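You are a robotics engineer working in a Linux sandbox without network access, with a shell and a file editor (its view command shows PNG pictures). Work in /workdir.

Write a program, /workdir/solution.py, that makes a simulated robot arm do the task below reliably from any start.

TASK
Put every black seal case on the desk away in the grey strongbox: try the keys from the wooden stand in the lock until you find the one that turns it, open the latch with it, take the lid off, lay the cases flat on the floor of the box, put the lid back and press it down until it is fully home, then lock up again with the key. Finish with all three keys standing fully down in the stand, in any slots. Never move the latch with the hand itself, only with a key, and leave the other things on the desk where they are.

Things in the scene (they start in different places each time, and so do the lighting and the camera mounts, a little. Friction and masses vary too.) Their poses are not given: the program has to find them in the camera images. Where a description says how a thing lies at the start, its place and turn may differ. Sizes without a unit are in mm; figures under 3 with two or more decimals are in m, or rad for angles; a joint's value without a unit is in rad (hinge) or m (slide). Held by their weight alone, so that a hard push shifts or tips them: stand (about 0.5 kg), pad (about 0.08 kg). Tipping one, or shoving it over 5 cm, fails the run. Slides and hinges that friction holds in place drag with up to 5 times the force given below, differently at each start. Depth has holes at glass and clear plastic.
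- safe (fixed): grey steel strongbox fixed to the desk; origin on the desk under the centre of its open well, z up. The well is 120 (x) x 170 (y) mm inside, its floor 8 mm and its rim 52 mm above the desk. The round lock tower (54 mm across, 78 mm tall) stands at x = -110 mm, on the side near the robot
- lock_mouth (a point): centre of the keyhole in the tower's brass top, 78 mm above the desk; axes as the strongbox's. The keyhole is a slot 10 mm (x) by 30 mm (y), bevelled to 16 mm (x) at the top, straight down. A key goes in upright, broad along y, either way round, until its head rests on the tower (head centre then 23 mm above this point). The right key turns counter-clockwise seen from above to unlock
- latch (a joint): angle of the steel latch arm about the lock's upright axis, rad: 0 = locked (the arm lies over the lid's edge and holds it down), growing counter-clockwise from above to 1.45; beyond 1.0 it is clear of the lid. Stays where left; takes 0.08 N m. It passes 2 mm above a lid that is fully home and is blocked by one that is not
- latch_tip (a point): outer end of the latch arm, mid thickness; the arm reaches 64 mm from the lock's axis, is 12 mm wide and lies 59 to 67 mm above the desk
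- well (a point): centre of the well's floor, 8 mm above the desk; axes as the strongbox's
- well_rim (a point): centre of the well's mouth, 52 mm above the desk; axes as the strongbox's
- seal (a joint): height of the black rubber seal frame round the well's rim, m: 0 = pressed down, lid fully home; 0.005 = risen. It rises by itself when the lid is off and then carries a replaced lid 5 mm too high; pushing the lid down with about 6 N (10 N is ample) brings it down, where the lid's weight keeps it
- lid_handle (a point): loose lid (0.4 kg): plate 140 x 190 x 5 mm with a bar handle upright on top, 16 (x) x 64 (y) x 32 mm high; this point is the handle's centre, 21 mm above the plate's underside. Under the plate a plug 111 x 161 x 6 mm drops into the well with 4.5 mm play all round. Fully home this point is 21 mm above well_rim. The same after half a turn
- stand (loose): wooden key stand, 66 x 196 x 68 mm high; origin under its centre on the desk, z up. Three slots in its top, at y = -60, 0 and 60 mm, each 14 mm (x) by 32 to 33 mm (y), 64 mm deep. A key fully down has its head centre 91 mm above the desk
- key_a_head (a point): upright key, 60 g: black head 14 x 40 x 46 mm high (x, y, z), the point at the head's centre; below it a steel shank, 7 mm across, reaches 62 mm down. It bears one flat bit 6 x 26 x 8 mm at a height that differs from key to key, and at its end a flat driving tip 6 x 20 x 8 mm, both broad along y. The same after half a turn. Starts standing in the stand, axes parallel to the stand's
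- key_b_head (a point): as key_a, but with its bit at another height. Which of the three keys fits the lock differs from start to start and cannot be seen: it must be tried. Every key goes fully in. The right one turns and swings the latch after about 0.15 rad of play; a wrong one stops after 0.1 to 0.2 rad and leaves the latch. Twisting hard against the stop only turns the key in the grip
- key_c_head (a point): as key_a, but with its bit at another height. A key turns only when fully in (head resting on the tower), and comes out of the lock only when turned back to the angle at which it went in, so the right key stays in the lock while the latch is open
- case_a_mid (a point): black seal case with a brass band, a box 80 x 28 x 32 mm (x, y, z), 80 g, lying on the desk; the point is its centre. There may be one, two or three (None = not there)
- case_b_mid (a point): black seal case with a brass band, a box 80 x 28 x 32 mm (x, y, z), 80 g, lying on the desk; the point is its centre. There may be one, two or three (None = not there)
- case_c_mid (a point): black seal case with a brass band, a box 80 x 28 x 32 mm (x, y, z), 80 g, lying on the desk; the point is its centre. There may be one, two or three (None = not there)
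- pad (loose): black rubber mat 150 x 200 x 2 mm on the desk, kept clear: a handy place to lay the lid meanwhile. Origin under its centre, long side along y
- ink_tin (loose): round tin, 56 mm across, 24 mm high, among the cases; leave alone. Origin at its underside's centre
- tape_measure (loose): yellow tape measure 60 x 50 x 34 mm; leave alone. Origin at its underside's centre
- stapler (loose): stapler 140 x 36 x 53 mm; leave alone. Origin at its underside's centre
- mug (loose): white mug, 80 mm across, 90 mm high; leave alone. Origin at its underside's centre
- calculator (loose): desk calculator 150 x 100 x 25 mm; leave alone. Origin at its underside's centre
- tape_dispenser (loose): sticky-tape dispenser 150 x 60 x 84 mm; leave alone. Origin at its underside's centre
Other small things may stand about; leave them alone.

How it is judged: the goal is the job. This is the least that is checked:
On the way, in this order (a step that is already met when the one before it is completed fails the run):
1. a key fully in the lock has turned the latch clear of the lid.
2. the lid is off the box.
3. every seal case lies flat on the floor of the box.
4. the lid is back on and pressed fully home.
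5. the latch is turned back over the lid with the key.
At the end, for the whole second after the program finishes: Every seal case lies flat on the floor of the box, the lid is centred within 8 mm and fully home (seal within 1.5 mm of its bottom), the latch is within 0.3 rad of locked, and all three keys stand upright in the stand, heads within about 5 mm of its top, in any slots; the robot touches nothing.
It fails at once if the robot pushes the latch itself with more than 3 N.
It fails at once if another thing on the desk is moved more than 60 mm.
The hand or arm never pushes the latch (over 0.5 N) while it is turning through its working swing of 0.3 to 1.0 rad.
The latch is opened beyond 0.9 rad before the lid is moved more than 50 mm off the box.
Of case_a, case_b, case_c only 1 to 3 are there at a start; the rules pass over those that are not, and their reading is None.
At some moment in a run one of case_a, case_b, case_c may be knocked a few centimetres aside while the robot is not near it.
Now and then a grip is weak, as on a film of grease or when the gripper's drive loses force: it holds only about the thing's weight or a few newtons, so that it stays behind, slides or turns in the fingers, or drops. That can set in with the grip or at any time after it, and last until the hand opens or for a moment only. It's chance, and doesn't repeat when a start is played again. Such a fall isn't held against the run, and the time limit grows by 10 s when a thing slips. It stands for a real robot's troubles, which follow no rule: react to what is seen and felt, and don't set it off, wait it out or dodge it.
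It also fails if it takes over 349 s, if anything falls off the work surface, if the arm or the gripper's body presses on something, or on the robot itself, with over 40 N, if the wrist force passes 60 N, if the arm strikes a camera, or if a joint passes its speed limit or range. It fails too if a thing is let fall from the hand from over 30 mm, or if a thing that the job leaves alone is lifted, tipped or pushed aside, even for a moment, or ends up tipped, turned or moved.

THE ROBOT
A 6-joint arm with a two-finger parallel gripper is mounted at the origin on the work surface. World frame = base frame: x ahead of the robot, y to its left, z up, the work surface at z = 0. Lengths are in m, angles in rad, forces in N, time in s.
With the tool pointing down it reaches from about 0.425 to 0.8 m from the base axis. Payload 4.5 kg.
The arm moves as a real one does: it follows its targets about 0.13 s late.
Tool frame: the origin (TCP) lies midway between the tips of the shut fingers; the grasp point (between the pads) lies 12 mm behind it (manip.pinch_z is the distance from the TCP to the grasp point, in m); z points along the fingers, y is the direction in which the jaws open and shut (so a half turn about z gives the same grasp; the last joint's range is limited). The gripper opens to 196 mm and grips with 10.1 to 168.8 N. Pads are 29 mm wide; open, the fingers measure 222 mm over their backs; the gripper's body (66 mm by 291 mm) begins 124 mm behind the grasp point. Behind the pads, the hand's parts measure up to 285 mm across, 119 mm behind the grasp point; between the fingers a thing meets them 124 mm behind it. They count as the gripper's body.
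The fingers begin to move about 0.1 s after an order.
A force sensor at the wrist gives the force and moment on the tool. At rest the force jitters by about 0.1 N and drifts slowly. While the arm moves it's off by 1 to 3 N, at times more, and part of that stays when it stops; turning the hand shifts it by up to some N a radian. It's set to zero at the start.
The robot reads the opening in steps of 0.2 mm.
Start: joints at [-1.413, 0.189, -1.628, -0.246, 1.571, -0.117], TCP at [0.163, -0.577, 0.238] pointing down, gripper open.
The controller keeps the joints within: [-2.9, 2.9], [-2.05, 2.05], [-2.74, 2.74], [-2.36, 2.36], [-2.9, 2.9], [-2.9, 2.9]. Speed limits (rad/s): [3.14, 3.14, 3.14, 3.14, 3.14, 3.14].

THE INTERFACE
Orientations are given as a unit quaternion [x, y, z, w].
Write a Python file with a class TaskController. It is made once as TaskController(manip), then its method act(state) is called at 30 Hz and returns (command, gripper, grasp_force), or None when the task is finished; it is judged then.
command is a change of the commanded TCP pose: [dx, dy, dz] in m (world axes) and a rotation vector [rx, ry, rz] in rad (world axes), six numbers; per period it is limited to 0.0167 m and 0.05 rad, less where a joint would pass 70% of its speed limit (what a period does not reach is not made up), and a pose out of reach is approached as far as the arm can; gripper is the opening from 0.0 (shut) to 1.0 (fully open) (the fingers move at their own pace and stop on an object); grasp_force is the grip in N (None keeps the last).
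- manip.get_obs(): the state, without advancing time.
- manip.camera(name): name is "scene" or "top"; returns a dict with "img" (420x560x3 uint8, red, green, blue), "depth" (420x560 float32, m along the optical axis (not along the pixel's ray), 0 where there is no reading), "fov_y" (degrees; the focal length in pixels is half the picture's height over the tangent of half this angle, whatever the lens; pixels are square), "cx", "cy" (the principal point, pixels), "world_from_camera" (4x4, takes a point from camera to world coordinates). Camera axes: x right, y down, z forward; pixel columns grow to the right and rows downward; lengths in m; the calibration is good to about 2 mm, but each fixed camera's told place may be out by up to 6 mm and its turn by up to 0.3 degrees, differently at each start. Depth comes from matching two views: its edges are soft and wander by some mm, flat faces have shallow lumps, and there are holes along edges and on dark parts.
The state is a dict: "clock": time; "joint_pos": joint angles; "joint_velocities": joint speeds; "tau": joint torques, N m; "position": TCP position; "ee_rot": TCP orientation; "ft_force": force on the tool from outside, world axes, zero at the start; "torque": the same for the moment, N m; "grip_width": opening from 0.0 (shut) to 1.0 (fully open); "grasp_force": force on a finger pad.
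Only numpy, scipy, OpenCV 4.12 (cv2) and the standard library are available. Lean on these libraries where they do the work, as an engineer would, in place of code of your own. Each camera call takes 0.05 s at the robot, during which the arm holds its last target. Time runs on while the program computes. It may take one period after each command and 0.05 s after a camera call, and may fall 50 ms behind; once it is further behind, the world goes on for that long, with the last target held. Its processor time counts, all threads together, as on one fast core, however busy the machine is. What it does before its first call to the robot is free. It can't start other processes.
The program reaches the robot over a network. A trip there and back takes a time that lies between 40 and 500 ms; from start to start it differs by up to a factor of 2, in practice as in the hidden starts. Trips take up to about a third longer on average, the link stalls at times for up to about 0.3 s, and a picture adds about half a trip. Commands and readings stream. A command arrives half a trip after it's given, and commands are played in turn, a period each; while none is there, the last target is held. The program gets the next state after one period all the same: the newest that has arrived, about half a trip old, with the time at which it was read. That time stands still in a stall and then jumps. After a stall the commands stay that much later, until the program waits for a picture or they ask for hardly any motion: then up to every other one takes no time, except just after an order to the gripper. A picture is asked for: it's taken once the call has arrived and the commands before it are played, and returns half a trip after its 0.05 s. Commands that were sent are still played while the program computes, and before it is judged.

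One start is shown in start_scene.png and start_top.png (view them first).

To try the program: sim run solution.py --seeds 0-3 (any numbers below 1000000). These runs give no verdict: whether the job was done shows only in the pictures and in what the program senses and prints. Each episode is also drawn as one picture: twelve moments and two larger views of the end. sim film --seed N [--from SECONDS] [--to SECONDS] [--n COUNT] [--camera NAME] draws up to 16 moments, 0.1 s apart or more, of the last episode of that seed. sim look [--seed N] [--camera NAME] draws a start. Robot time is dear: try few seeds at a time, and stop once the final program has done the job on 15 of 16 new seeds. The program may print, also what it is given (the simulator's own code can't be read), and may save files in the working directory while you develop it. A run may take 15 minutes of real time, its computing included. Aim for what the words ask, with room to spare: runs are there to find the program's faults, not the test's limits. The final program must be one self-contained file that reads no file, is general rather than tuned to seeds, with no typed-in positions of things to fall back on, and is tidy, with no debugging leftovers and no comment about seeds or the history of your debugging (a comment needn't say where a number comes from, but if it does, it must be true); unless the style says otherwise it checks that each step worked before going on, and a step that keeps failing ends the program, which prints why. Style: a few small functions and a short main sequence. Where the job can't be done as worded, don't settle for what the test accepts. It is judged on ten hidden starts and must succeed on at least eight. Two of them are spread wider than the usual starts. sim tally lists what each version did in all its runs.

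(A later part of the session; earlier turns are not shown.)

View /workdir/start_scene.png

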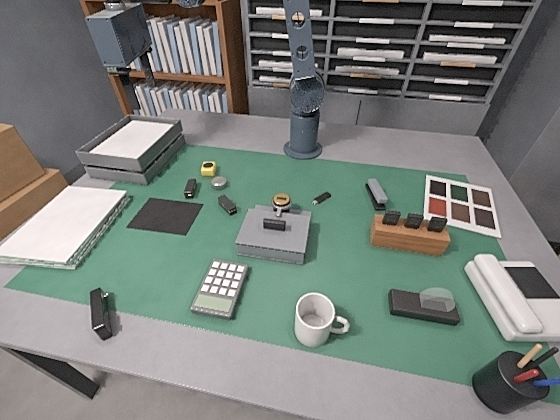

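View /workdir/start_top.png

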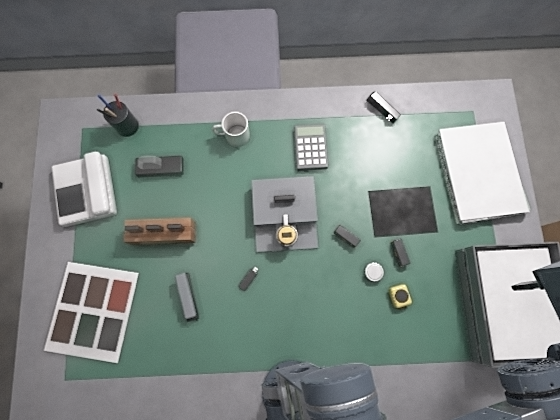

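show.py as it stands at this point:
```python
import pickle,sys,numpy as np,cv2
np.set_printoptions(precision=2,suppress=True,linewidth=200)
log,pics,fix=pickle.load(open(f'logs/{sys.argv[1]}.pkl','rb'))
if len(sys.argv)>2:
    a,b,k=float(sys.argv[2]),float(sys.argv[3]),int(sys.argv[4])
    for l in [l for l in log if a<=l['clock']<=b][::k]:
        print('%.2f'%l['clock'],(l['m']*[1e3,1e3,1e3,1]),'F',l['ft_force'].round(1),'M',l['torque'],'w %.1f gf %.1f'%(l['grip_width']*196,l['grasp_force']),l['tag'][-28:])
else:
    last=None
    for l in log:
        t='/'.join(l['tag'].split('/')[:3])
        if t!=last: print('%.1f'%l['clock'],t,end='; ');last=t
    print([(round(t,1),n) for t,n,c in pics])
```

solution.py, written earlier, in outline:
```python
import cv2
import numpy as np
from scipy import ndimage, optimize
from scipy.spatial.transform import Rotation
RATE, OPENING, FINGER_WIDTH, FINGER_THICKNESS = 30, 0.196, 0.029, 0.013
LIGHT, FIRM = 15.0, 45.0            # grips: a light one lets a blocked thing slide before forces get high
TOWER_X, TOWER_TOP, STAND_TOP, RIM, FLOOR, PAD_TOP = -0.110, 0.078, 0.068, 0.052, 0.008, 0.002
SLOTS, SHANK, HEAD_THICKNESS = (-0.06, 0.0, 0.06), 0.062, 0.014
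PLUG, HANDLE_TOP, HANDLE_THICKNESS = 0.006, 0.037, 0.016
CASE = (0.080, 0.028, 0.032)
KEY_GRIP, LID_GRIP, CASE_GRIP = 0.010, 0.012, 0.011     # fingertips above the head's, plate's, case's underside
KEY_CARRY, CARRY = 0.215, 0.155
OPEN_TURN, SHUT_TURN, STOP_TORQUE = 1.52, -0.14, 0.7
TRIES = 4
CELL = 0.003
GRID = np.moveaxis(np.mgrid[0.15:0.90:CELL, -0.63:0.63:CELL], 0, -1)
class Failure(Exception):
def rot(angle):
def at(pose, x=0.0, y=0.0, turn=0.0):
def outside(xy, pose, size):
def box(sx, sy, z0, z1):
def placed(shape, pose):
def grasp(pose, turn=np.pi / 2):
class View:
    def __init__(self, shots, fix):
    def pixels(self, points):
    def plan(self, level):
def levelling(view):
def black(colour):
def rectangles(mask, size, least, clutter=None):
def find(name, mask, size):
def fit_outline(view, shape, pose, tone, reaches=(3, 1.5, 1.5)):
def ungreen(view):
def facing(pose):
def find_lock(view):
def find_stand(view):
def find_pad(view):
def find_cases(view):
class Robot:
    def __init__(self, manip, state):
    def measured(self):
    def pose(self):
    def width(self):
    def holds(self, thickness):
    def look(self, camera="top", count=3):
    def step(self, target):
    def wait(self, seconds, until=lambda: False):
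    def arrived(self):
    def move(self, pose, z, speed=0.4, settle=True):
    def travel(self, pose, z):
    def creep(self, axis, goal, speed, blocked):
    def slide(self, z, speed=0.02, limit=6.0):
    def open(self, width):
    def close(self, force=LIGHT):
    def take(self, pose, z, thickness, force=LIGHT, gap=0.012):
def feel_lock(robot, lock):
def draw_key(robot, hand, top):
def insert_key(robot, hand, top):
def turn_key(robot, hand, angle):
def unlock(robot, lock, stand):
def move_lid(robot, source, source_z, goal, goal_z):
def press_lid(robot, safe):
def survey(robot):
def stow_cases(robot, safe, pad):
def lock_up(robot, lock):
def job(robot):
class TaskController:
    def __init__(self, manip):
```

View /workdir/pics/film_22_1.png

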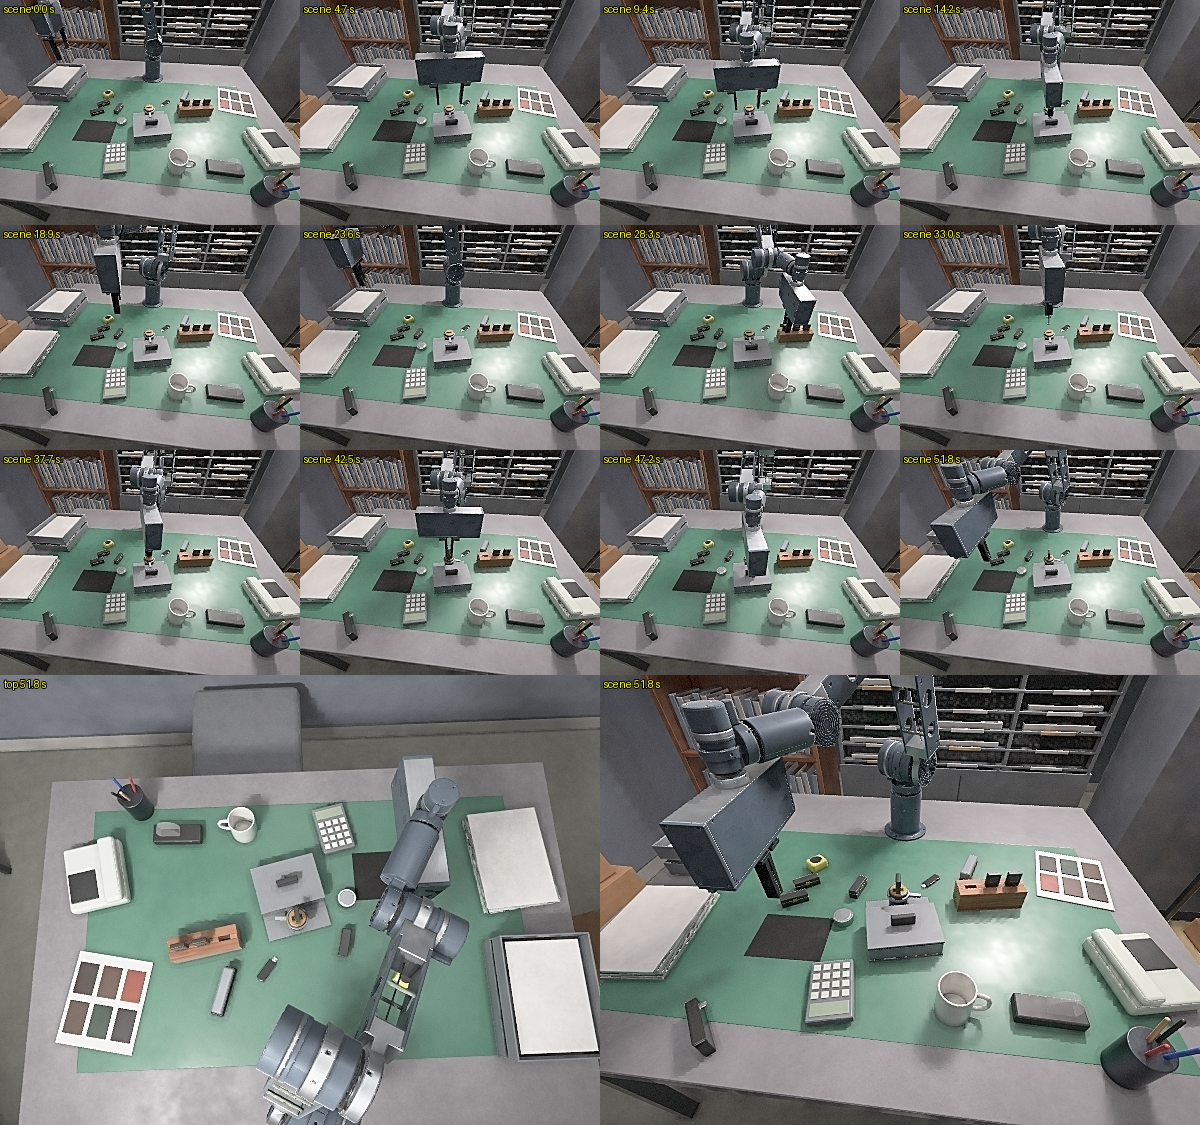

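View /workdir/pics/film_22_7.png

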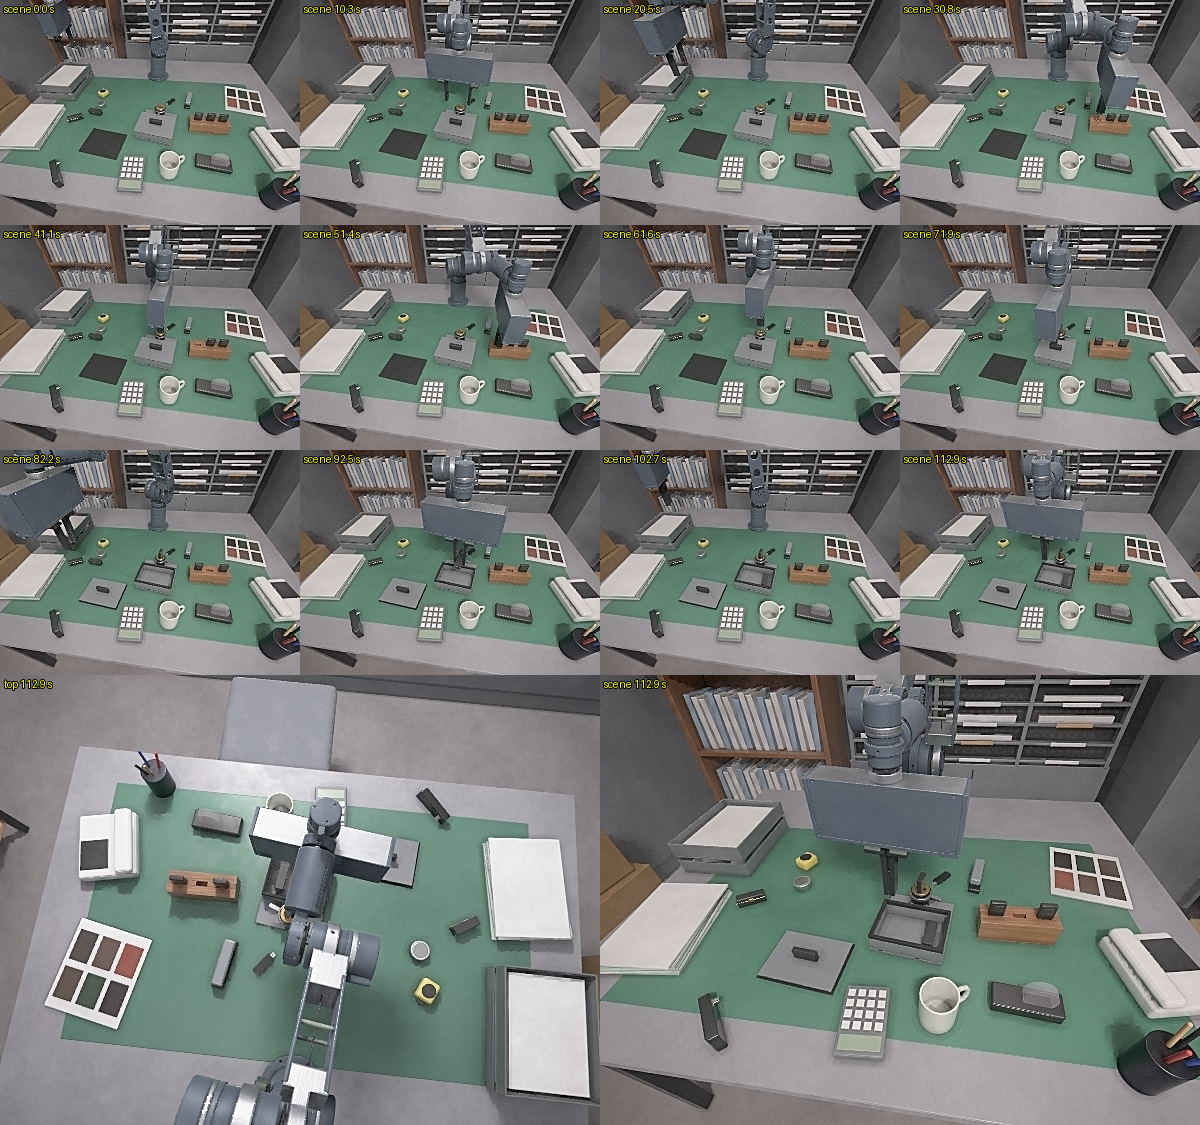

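```bash
cd /workdir; python3 show.py 82731 124.5 127 3; cat > a.py <<'E'
import glob,pickle,io,contextlib
from solution import *
np.set_printoptions(precision=1,suppress=True,linewidth=200)
def rel(a,b): return np.r_[(a-b)[:2]@rot(b[2])*1000,np.degrees(a[2]-b[2])]
tiles=[]
for f in sorted(glob.glob('logs/*.pkl')):
  log,pics,fix=pickle.load(open(f,'rb'))
  with contextlib.redirect_stdout(io.StringIO()):
    v=View([p[2] for p in pics[3:6]],fix['top']); lock=find_lock(v); S=find_stand(View([p[2] for p in pics[7:10]],fix['top']))
    sv=View([p[2] for p in pics[:3]],fix['scene'])
    lid=fit_outline(sv, box(0.14, 0.19, RIM, RIM + 0.005),at(lock,.11),ungreen(sv),(5,3,1.5,1.5))
    m=fit_outline(sv, box(0.016, 0.030, TOWER_TOP, TOWER_TOP), at(lid, TOWER_X), -sv.img[..., 0], (1.5, 1))
  fx=fix['scene'].copy(); fx[:2,3]+=(lock-m)[:2]
  sv=View([p[2] for p in pics[:3]],fx)
  ks=[rel(fit_outline(sv,box(.014,.04,.068,.114),at(S,y=y),-sv.img[...,1],(2,1.5,1)),at(S,y=y)) for y in SLOTS]
  r=v.img[...,0]
  kt=[rel(fit_outline(v,box(.014,.04,.068,.114),at(S,y=y),-r,(1.5,1)),at(S,y=y)) for y in SLOTS]
  print(f,rel(m,lid),'scene keys',*ks,'top keys y',np.array(kt)[:,1],'topface',rel(fit_outline(v,box(.066,.196,.068,.068),S,r,(1.5,1)),S))
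  t,n,c=pics[10]; l=min(log,key=lambda l:abs(l['clock']-t)); h=View([c],fx)
  zz,yy=np.mgrid[.03:-.09:-.0003,-.03:.03:.0003]
  d=rot(lock[2])[:,1]; P=np.dstack([l['m'][0]+yy*d[0],l['m'][1]+yy*d[1],l['m'][2]+zz])
  im=cv2.remap(h.img[...,::-1],h.pixels(P).astype(np.float32),None,cv2.INTER_CUBIC).clip(0,255)
  im=(255*(im/255)**.8).astype(np.uint8)
  for x in(33,100,167): im[::6,x]=(0,0,255)
  im[133,::6]=(0,0,255); cv2.putText(im,f[5:10],(0,15),0,.5,(0,255,255))
  tiles.append(im)
cv2.imwrite('v.png',np.hstack(tiles))
E
python3 a.py
```

View /workdir/v.png

```text
124.53 [566.06  -0.51  83.57   0.14] F [ 2.5 -0.1 -1. ] M [ 0.02  0.02 -0.02] w 28.7 gf 14.5 stow_cases/move/wait
124.63 [565.97  -0.5   83.43   0.14] F [ 2.5  0.1 -0.8] M [ 0.02  0.02 -0.02] w 28.7 gf 14.5 stow_cases/slide/creep
124.73 [565.9   -0.51  83.36   0.14] F [ 2.5  0.  -0.7] M [ 0.01  0.01 -0.03] w 28.7 gf 14.5 stow_cases/slide/creep
124.83 [565.95  -0.43  82.74   0.14] F [ 2.2 -0.  -0.2] M [ 0.01  0.01 -0.02] w 28.7 gf 14.5 stow_cases/slide/creep
124.93 [565.88  -0.43  81.01   0.14] F [ 2.5  0.  -0.8] M [ 0.02  0.02 -0.01] w 28.7 gf 14.5 stow_cases/slide/creep
125.03 [565.8   -0.42  78.95   0.14] F [ 2.6  0.3 -0.7] M [ 0.02  0.02 -0.02] w 28.7 gf 14.5 stow_cases/slide/creep
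125.13 [565.75  -0.45  76.92   0.14] F [ 2.4  0.4 -0.7] M [ 0.02  0.02 -0.03] w 28.7 gf 14.5 stow_cases/slide/creep
125.23 [565.77  -0.44  74.93   0.14] F [ 2.5  0.1 -0.8] M [ 0.03  0.02 -0.02] w 28.7 gf 14.5 stow_cases/slide/creep
125.33 [565.78  -0.45  72.94   0.14] F [ 2.4  0.  -0.9] M [ 0.02  0.02 -0.03] w 28.7 gf 14.5 stow_cases/slide/creep
125.42 [565.78  -0.41  71.13   0.14] F [ 2.4  0.2 -0.9] M [ 0.01  0.01 -0.02] w 28.7 gf 14.5 stow_cases/slide/creep
125.53 [565.78  -0.41  68.96   0.14] F [ 2.4 -0.  -0.7] M [ 0.02  0.   -0.01] w 28.7 gf 14.5 stow_cases/slide/creep
125.63 [565.79  -0.39  66.95   0.14] F [ 2.6  0.1 -0.6] M [ 0.01  0.02 -0.03] w 28.7 gf 14.5 stow_cases/slide/creep
125.72 [565.81  -0.4   65.14   0.14] F [ 2.6  0.2 -0.8] M [ 0.01  0.03 -0.02] w 28.7 gf 14.5 stow_cases/slide/creep
125.83 [565.81  -0.46  62.98   0.14] F [ 2.6 -0.1 -1. ] M [ 0.01  0.02 -0.  ] w 28.7 gf 14.5 stow_cases/slide/creep
125.93 [565.78  -0.41  60.97   0.14] F [ 2.7  0.  -1. ] M [ 0.01  0.02 -0.02] w 28.7 gf 14.5 stow_cases/slide/creep
126.03 [565.81  -0.43  59.15   0.14] F [ 2.5  0.4 -0.7] M [ 0.02  0.02 -0.02] w 28.7 gf 14.5 stow_cases/slide/creep
126.13 [565.82  -0.42  57.     0.14] F [ 2.4 -0.  -0.9] M [ 0.03  0.   -0.02] w 28.7 gf 14.5 stow_cases/slide/creep
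126.23 [565.78  -0.42  54.97   0.14] F [ 2.4 -0.1 -0.9] M [ 0.02  0.02 -0.02] w 28.7 gf 14.5 stow_cases/slide/creep
126.33 [565.79  -0.42  52.97   0.14] F [ 2.6 -0.1 -0.8] M [ 0.03  0.02 -0.01] w 27.9 gf 8.6 stow_cases/slide/creep
126.43 [565.81  -0.43  50.97   0.14] F [ 2.6 -0.  -1. ] M [ 0.02  0.02 -0.02] w 27.9 gf 15.0 stow_cases/slide/creep
126.53 [565.81  -0.43  49.     0.14] F [ 2.6  0.  -0.7] M [ 0.02  0.01 -0.02] w 27.9 gf 15.0 stow_cases/slide/creep
126.63 [565.82  -0.43  47.     0.14] F [ 2.4 -0.  -0.7] M [ 0.01  0.02 -0.03] w 27.9 gf 15.0 stow_cases/slide/creep
126.73 [565.83  -0.39  45.     0.14] F [ 2.4  0.1 -0.9] M [ 0.02  0.03 -0.01] w 27.9 gf 15.0 stow_cases/slide/creep
126.83 [565.79  -0.43  42.96   0.14] F [ 2.5 -0.1 -0.8] M [ 0.02  0.01 -0.02] w 27.9 gf 15.0 stow_cases/slide/creep
126.93 [565.8   -0.4   40.96   0.14] F [ 2.5  0.  -0.8] M [ 0.01  0.02 -0.02] w 27.9 gf 15.0 stow_cases/slide/creep
logs/47574.pkl [-111.4   -2.     2.4] scene keys [  2.9  -1.5 -15.3] [ 3.2 -1.1  9.8] [ 4.6 -0.9  9.9] top keys y [-0.5 -0.9  0.1] topface [-1.2 -0.7 -0.4]
logs/50778.pkl [-109.7   -1.2   -1.2] scene keys [-1.1 -1.7 -1.8] [-2.1  1.4 16. ] [-1.2  1.4 14.7] top keys y [-2.3 -1.3 -1.2] topface [-4.1 -1.   2.2]
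logs/51834.pkl [-108.7   -1.    -1.4] scene keys [ -0.6   0.2 -21.7] [ -2.   -0.5 -18.4] [ 2.8 -2.1 19.6] top keys y [-2.2 -2.2 -2. ] topface [-1.5 -1.9  0.1]
logs/60731.pkl [-107.6   -1.1  -14.1] scene keys [ 0.2 -0.2 18.9] [-2.9  1.2 13.6] [-2.9  0.9 12.8] top keys y [ 0.2 -0.9 -4.5] topface [-2.1 -1.   0. ]
logs/62207.pkl [-110.9   -0.3   -3.6] scene keys [ 1.7 -2.3 -7.6] [  2.9  -2.2 -11.4] [  2.4  -2.1 -17.5] top keys y [-0.2 -0.9  1.7] topface [-0.9 -0.7 -0.4]
logs/68284.pkl [-107.3    0.1   10.2] scene keys [ 1.  -0.7 19.9] [ 0.1 -1.  15.9] [-1.8 -0.2 11.9] top keys y [-0.4 -1.1 -4.1] topface [-2.2 -1.1 -0.1]
logs/75237.pkl [-109.7   -0.1    0.9] scene keys [ 0.3 -3.1  9.7] [ 0.2 -3.3  8.7] [ 0.9 -4.8  9.5] top keys y [-0.6 -1.7  0. ] topface [-1.3 -0.7 -0.4]
logs/82731.pkl [-109.    -0.     1.7] scene keys [-0.8 -0.7 10.5] [-1.1 -1.4 -4.5] [-0.6 -1.  -8.8] top keys y [-1.5 -2.7 -1.2] topface [-2.5 -1.8 -0. ]
logs/87898.pkl [-108.8   -0.3   -3.2] scene keys [-1.2  0.4 -1.4] [ 1.3 -2.3 13.1] [ 2.8 -3.8 13.8] top keys y [-0.1 -0.5 -1.4] topface [-1.9 -0.9 -0.1]
```

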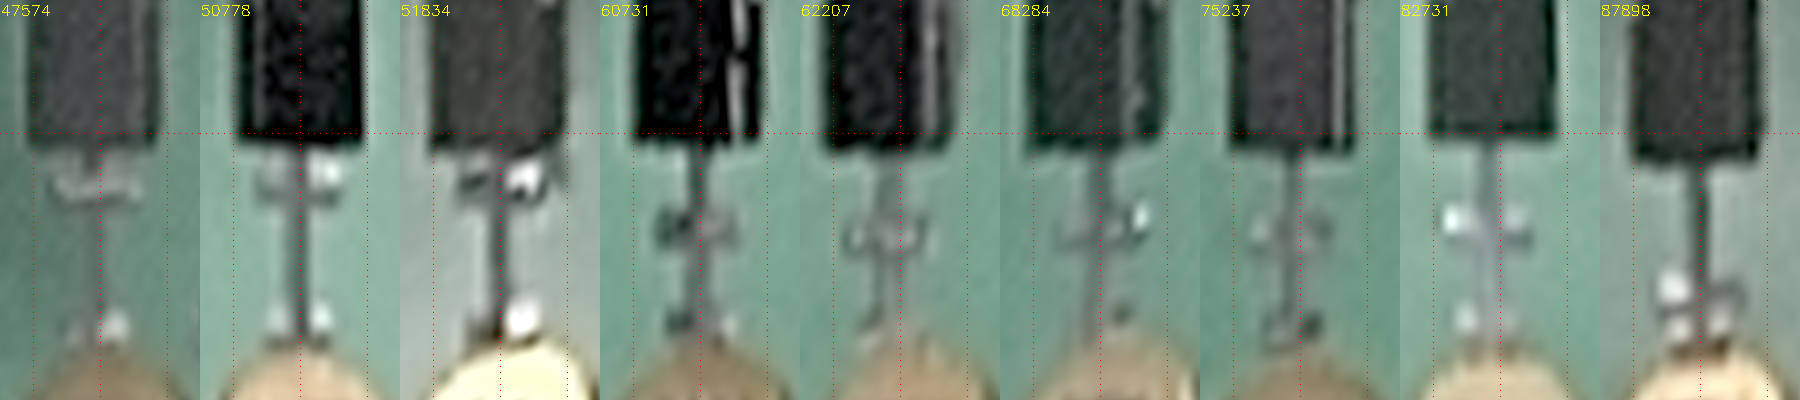

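```bash
cd /workdir; python3 show.py 62207 | tr ';' '\n' | sed -n 18,32p | tr '\n' ';'; python3 - <<'E'
import pickle,numpy as np
np.set_printoptions(precision=2,suppress=True,linewidth=200)
log,pics,fix=pickle.load(open('/workdir/logs/62207.pkl','rb'))
i=[k for k,l in enumerate(log) if 'insert' in l['tag'] and l['ft_force'][2]>4][0]
for l in log[i-4:i+75:2]: print('%.2f'%l['clock'],l['cmd'][2]*1e3//.01/100,(l['m']*[1e3,1e3,1e3,1]),l['ft_force'],l['torque'],'%.1f %.1f'%(l['grip_width']*196,l['grasp_force']))
E
cat > a.py <<'E'
import glob,pickle,io,contextlib,itertools
from solution import *
np.set_printoptions(precision=3,suppress=True,linewidth=200)
tiles=[]
for f in sorted(glob.glob('logs/*.pkl')):
  log,pics,fix=pickle.load(open(f,'rb'))
  tag=lambda t:min(log,key=lambda l:abs(l['clock']-t))
  times=sorted({t for t,n,c in pics if n=='top'})
  for t in times[1:]:
    v=View([c for tt,n,c in pics if n=='top' and tt==t],fix['top'])
    colour,z=v.plan(.04)
    zf=np.nan_to_num(z,nan=0); hat=cv2.morphologyEx(cv2.medianBlur(zf,3),cv2.MORPH_TOPHAT,np.ones((15,15)))
    bar=hat>.014
    with contextlib.redirect_stdout(io.StringIO()) as o:
        list(itertools.islice(rectangles(bar&black(colour)&(z<.12),(.064,.016),0,bar|(colour[...,1]>1.15*colour[...,0])|(z<.005)),2))
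    print(f,round(t),[x[22:] for x in o.getvalue().split('\n')])
  sc=[(t,c) for t,n,c in pics if n=='scene']
  for (t0,c0),(t1,c1) in zip(sc,sc[1:]):
    l=tag(t1)
    if 'stow' in l['tag'] and t0 in times and t1 not in times:
        a,b=[View([c],fix['scene']).plan(.032)[1] for c in(c0,c1)]
        out=[]
        for dx,dy in((0,0),(.02,0),(0,.02)):
            p=l['m'][[0,1,3]]; m=outside(GRID,p,CASE)<.015
            sh=np.round(rot(p[2])@(dx,dy)/CELL).astype(int); bb=np.roll(b,sh,(0,1))
            out.append(int(((abs(a-bb)>.014)&(bb<.06))[m].sum()))
        print('   moved',out,m.sum())
E
python3 a.py
```

```text
 14.7 feel_lock/open/wait; 15.1 feel_lock/move; 15.5 feel_lock/move/wait; 15.8 feel_lock/close/wait; 16.5 feel_lock/open/wait; 17.1 survey/travel/move; 22.1 unlock/travel/move; 28.5 unlock/draw_key/travel; 28.6 unlock/draw_key/take; 30.8 unlock/draw_key/slide; 32.3 unlock/draw_key/move; 33.2 unlock/insert_key/travel; 34.6 unlock/insert_key/move; 35.9 unlock/insert_key/slide; 39.4 unlock/insert_key/move;38.67 118.33 [448.42  16.6  123.59  -1.77] [-0.39 -0.19 -0.46] [0.03 0.02 0.01] 13.9 15.0
38.74 116.99 [448.42  16.6  122.26  -1.77] [-0.34 -0.17 -0.56] [0.01 0.03 0.01] 13.9 15.0
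38.81 115.66 [448.5   16.55 121.02  -1.77] [-1.59  0.62  4.51] [ 0.13  0.42 -0.  ] 13.9 15.0
38.88 116.99 [449.51  16.47 120.67  -1.77] [-2.36  0.28 11.32] [-0.01  0.77 -0.04] 13.9 14.9
38.94 119.45 [449.62  16.68 119.48  -1.77] [0.48 1.99 0.13] [ 0.75 -0.17  0.02] 13.9 15.0
39.00 120.78 [448.62  17.15 117.33  -1.77] [ 0.01  2.18 -1.12] [ 0.73 -0.11  0.  ] 13.9 15.0
39.08 120.78 [448.35  17.17 116.59  -1.77] [ 0.55  2.35 -0.02] [ 0.88 -0.16 -0.  ] 13.9 15.0
39.14 120.78 [447.91  17.29 116.99  -1.77] [ 0.59  3.15 -1.92] [ 1.09 -0.24 -0.  ] 13.9 15.0
39.21 120.78 [447.76  17.3  118.34  -1.77] [ 0.11  2.98 -0.96] [ 1.07 -0.18  0.  ] 13.9 15.0
39.27 120.78 [448.07  17.24 119.59  -1.77] [ 0.16  2.41 -0.9 ] [ 0.85 -0.15  0.01] 13.9 15.0
39.34 120.78 [448.21  17.15 120.14  -1.77] [ 0.33  2.47 -1.02] [ 0.96 -0.16  0.01] 13.9 15.0
39.41 121.22 [448.2   17.08 120.35  -1.77] [ 0.3   2.77 -1.19] [ 1.06 -0.18  0.  ] 13.9 15.0
39.48 123.78 [448.29  17.03 120.54  -1.77] [ 0.23  2.92 -1.23] [ 1.13 -0.17  0.  ] 13.9 15.0
39.54 126.33 [448.3   17.   120.63  -1.77] [ 0.2   3.21 -1.33] [ 1.19 -0.17  0.  ] 13.9 15.0
39.61 126.78 [448.27  16.97 120.85  -1.77] [ 0.47  3.11 -1.92] [ 1.16 -0.24  0.01] 13.9 15.0
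39.67 126.78 [448.16  15.86 122.16  -1.77] [-0.18 -1.03 -1.7 ] [-0.06  0.03  0.02] 13.9 15.0
39.73 126.78 [448.23  15.74 124.07  -1.77] [-0.33 -0.39 -0.36] [0.02 0.01 0.01] 13.9 15.0
39.81 126.78 [448.55  15.72 126.17  -1.77] [-0.19 -0.11  0.26] [0.01 0.   0.  ] 13.9 15.0
39.88 126.78 [448.55  15.76 126.83  -1.77] [-0.19 -0.19 -0.37] [0.02 0.01 0.01] 13.9 15.0
39.94 126.78 [448.45  16.   126.93  -1.77] [-0.47  0.01 -0.65] [0.03 0.01 0.  ] 13.9 15.0
40.01 126.78 [448.35  16.17 126.89  -1.77] [-0.38 -0.18 -0.74] [ 0.03  0.02 -0.  ] 13.9 15.0
40.08 126.78 [448.39  16.27 126.92  -1.77] [-0.4  -0.19 -0.74] [0.03 0.01 0.02] 13.9 15.0
40.14 126.78 [448.36  16.34 126.87  -1.77] [-0.3  -0.29 -0.8 ] [ 0.02  0.01 -0.01] 13.9 15.0
40.20 126.78 [448.39  16.38 126.89  -1.77] [-0.33 -0.33 -0.74] [ 0.02  0.02 -0.  ] 13.9 15.0
40.27 126.78 [448.4   16.17 126.96  -1.77] [-0.44  0.22 -1.  ] [0.07 0.01 0.01] 13.9 15.0
40.34 126.78 [448.48  15.21 127.2   -1.77] [-0.26 -0.28 -0.8 ] [ 0.01  0.01 -0.01] 13.9 15.0
40.38 126.78 [448.57  14.74 127.4   -1.77] [-0.16 -0.39 -0.71] [-0.01  0.02  0.01] 13.9 15.0
40.48 126.78 [448.55  14.16 127.46  -1.77] [-0.21 -0.33 -0.64] [ 0.01  0.02 -0.  ] 13.9 15.0
40.54 126.78 [448.42  14.07 127.37  -1.77] [-0.24 -0.17 -0.78] [ 0.02  0.02 -0.  ] 13.9 15.0
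40.61 125.45 [448.22  14.11 127.2   -1.77] [-0.28 -0.2  -0.74] [0.01 0.02 0.02] 13.9 15.0
40.67 124.11 [448.11  14.13 127.08  -1.77] [-0.25 -0.1  -0.78] [0.02 0.01 0.01] 13.9 15.0
40.74 122.78 [448.06  14.12 127.05  -1.77] [-0.18 -0.15 -0.46] [ 0.   -0.    0.01] 13.9 15.0
40.81 121.45 [447.75  14.16 126.7   -1.77] [-0.77 -0.01 -0.45] [ 0.02  0.07 -0.  ] 13.9 15.0
40.88 120.11 [447.86  14.15 126.08  -1.77] [-0.13 -0.17 -0.26] [0.03 0.02 0.01] 13.9 15.0
40.94 118.78 [447.95  14.12 124.92  -1.77] [-0.14 -0.13 -0.61] [0.02 0.02 0.  ] 13.9 15.0
41.01 117.45 [447.93  14.15 123.5   -1.77] [-0.11 -0.2  -0.33] [0.01 0.02 0.01] 13.9 15.0
41.08 116.11 [447.88  14.11 122.01  -1.77] [-0.11 -0.36 -0.62] [0.02 0.02 0.01] 13.9 15.0
41.14 115.86 [448.4   14.1  121.09  -1.77] [-2.17 -0.71 10.06] [-0.2   0.67 -0.03] 13.9 15.0
41.21 118.26 [449.58  13.99 120.89  -1.77] [-4.02  1.32 17.74] [0.38 1.39 0.02] 13.9 15.1
41.27 120.66 [450.49  14.28 120.47  -1.77] [-5.02  3.55 23.29] [ 0.96  1.7  -0.02] 14.1 15.1
logs/47574.pkl 22 [' [0.579 0.045 1.466] 0.86', ' [0.537 0.261 1.466] 0.63', '']
logs/47574.pkl 84 [' [ 0.678 -0.207 -1.571] 0.91', ' [0.636 0.072 1.466] 0.67', '']
logs/47574.pkl 103 [' [ 0.678 -0.207 -1.571] 0.92', ' [0.639 0.075 1.466] 0.61', '']
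   moved [4, 172, 279] 708
   moved [0, 180, 196] 707
logs/50778.pkl 21 [' [ 0.573  0.048 -1.361] 0.89', ' [ 0.423  0.237 -1.466] 0.54', '']
logs/51834.pkl 22 [' [0.591 0.009 1.466] 0.95', ' [0.576 0.273 1.361] 0.55', '']
logs/51834.pkl 61 [' [ 0.633 -0.3   -1.466] 0.93', ' [ 0.507 -0.033  1.361] 0.73', '']
logs/51834.pkl 81 [' [ 0.633 -0.3   -1.466] 0.95', ' [ 0.51  -0.03   1.361] 0.77', '']
logs/51834.pkl 99 [' [ 0.633 -0.3   -1.466] 0.97', ' [ 0.51  -0.03   1.361] 0.8', '']
   moved [0, 97, 325] 711
   moved [2, 120, 197] 707
logs/60731.pkl 23 [' [0.588 0.036 1.466] 0.96', ' [0.624 0.243 1.466] 0.69', '']
logs/60731.pkl 62 [' [ 0.534 -0.216  1.466] 0.94', ' [ 0.522  0.096 -1.571] 0.7', '']
logs/60731.pkl 81 [' [ 0.534 -0.216  1.466] 0.93', ' [ 0.522  0.096 -1.571] 0.74', '']
logs/60731.pkl 103 [' [ 0.534 -0.213  1.466] 0.95', ' [ 0.519  0.096 -1.571] 0.73', '']
logs/60731.pkl 122 [' [ 0.534 -0.213  1.466] 0.86', ' [ 0.519  0.099 -1.571] 0.7', '']
logs/60731.pkl 167 [' [0.588 0.039 1.466] 0.93', ' [ 0.627  0.243 -1.571] 0.7', '']
   moved [277, 366, 217] 710
   moved [0, 145, 302] 708
   moved [34, 162, 152] 708
logs/62207.pkl 22 [' [ 0.564 -0.009  1.257] 0.92', ' [0.411 0.264 1.466] 0.65', '']
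logs/68284.pkl 21 [' [ 0.579 -0.012  1.152] 0.88', ' [ 0.585  0.27  -1.571] 0.64', '']
logs/68284.pkl 59 [' [ 0.621 -0.312 -1.257] 1.0', ' [ 0.495 -0.045  1.257] 0.7', '']
logs/68284.pkl 77 [' [ 0.621 -0.312 -1.361] 0.99', ' [0.576 0.336 1.466] 0.73', '']
   moved [0, 105, 206] 708
   moved [0, 125, 240] 710
logs/75237.pkl 22 [' [ 0.558 -0.012 -1.466] 0.92', ' [ 0.645  0.309 -1.466] 0.5', '']
logs/75237.pkl 90 [' [ 0.528 -0.309 -1.571] 0.99', ' [ 0.486 -0.072 -1.571] 0.68', '']
logs/75237.pkl 109 [' [ 0.528 -0.309 -1.571] 1.0', ' [ 0.555  0.039 -0.105] 0.75', '']
   moved [3, 179, 242] 709
logs/82731.pkl 22 [' [ 0.57   0.048 -1.466] 0.97', ' [0.558 0.264 1.047] 0.73', '']
logs/82731.pkl 92 [' [ 0.534 -0.405  1.361] 0.84', ' [ 0.504 -0.018 -1.466] 0.67', '']
logs/82731.pkl 113 [' [ 0.534 -0.408  1.361] 0.87', ' [ 0.504 -0.015 -1.466] 0.66', '']
logs/82731.pkl 134 [' [ 0.534 -0.408  1.361] 0.86', ' [ 0.504 -0.018 -1.466] 0.69', '']
logs/82731.pkl 155 [' [ 0.531 -0.405  1.361] 0.88', ' [ 0.504 -0.012 -1.466] 0.69', '']
logs/82731.pkl 200 [' [ 0.57   0.048 -1.466] 0.93', ' [0.591 0.33  1.257] 0.63', '']
   moved [0, 67, 349] 709
   moved [0, 140, 187] 709
   moved [0, 109, 251] 708
logs/87898.pkl 22 [' [ 0.576 -0.003  1.466] 0.96', ' [ 0.624  0.201 -1.571] 0.63', '']
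```

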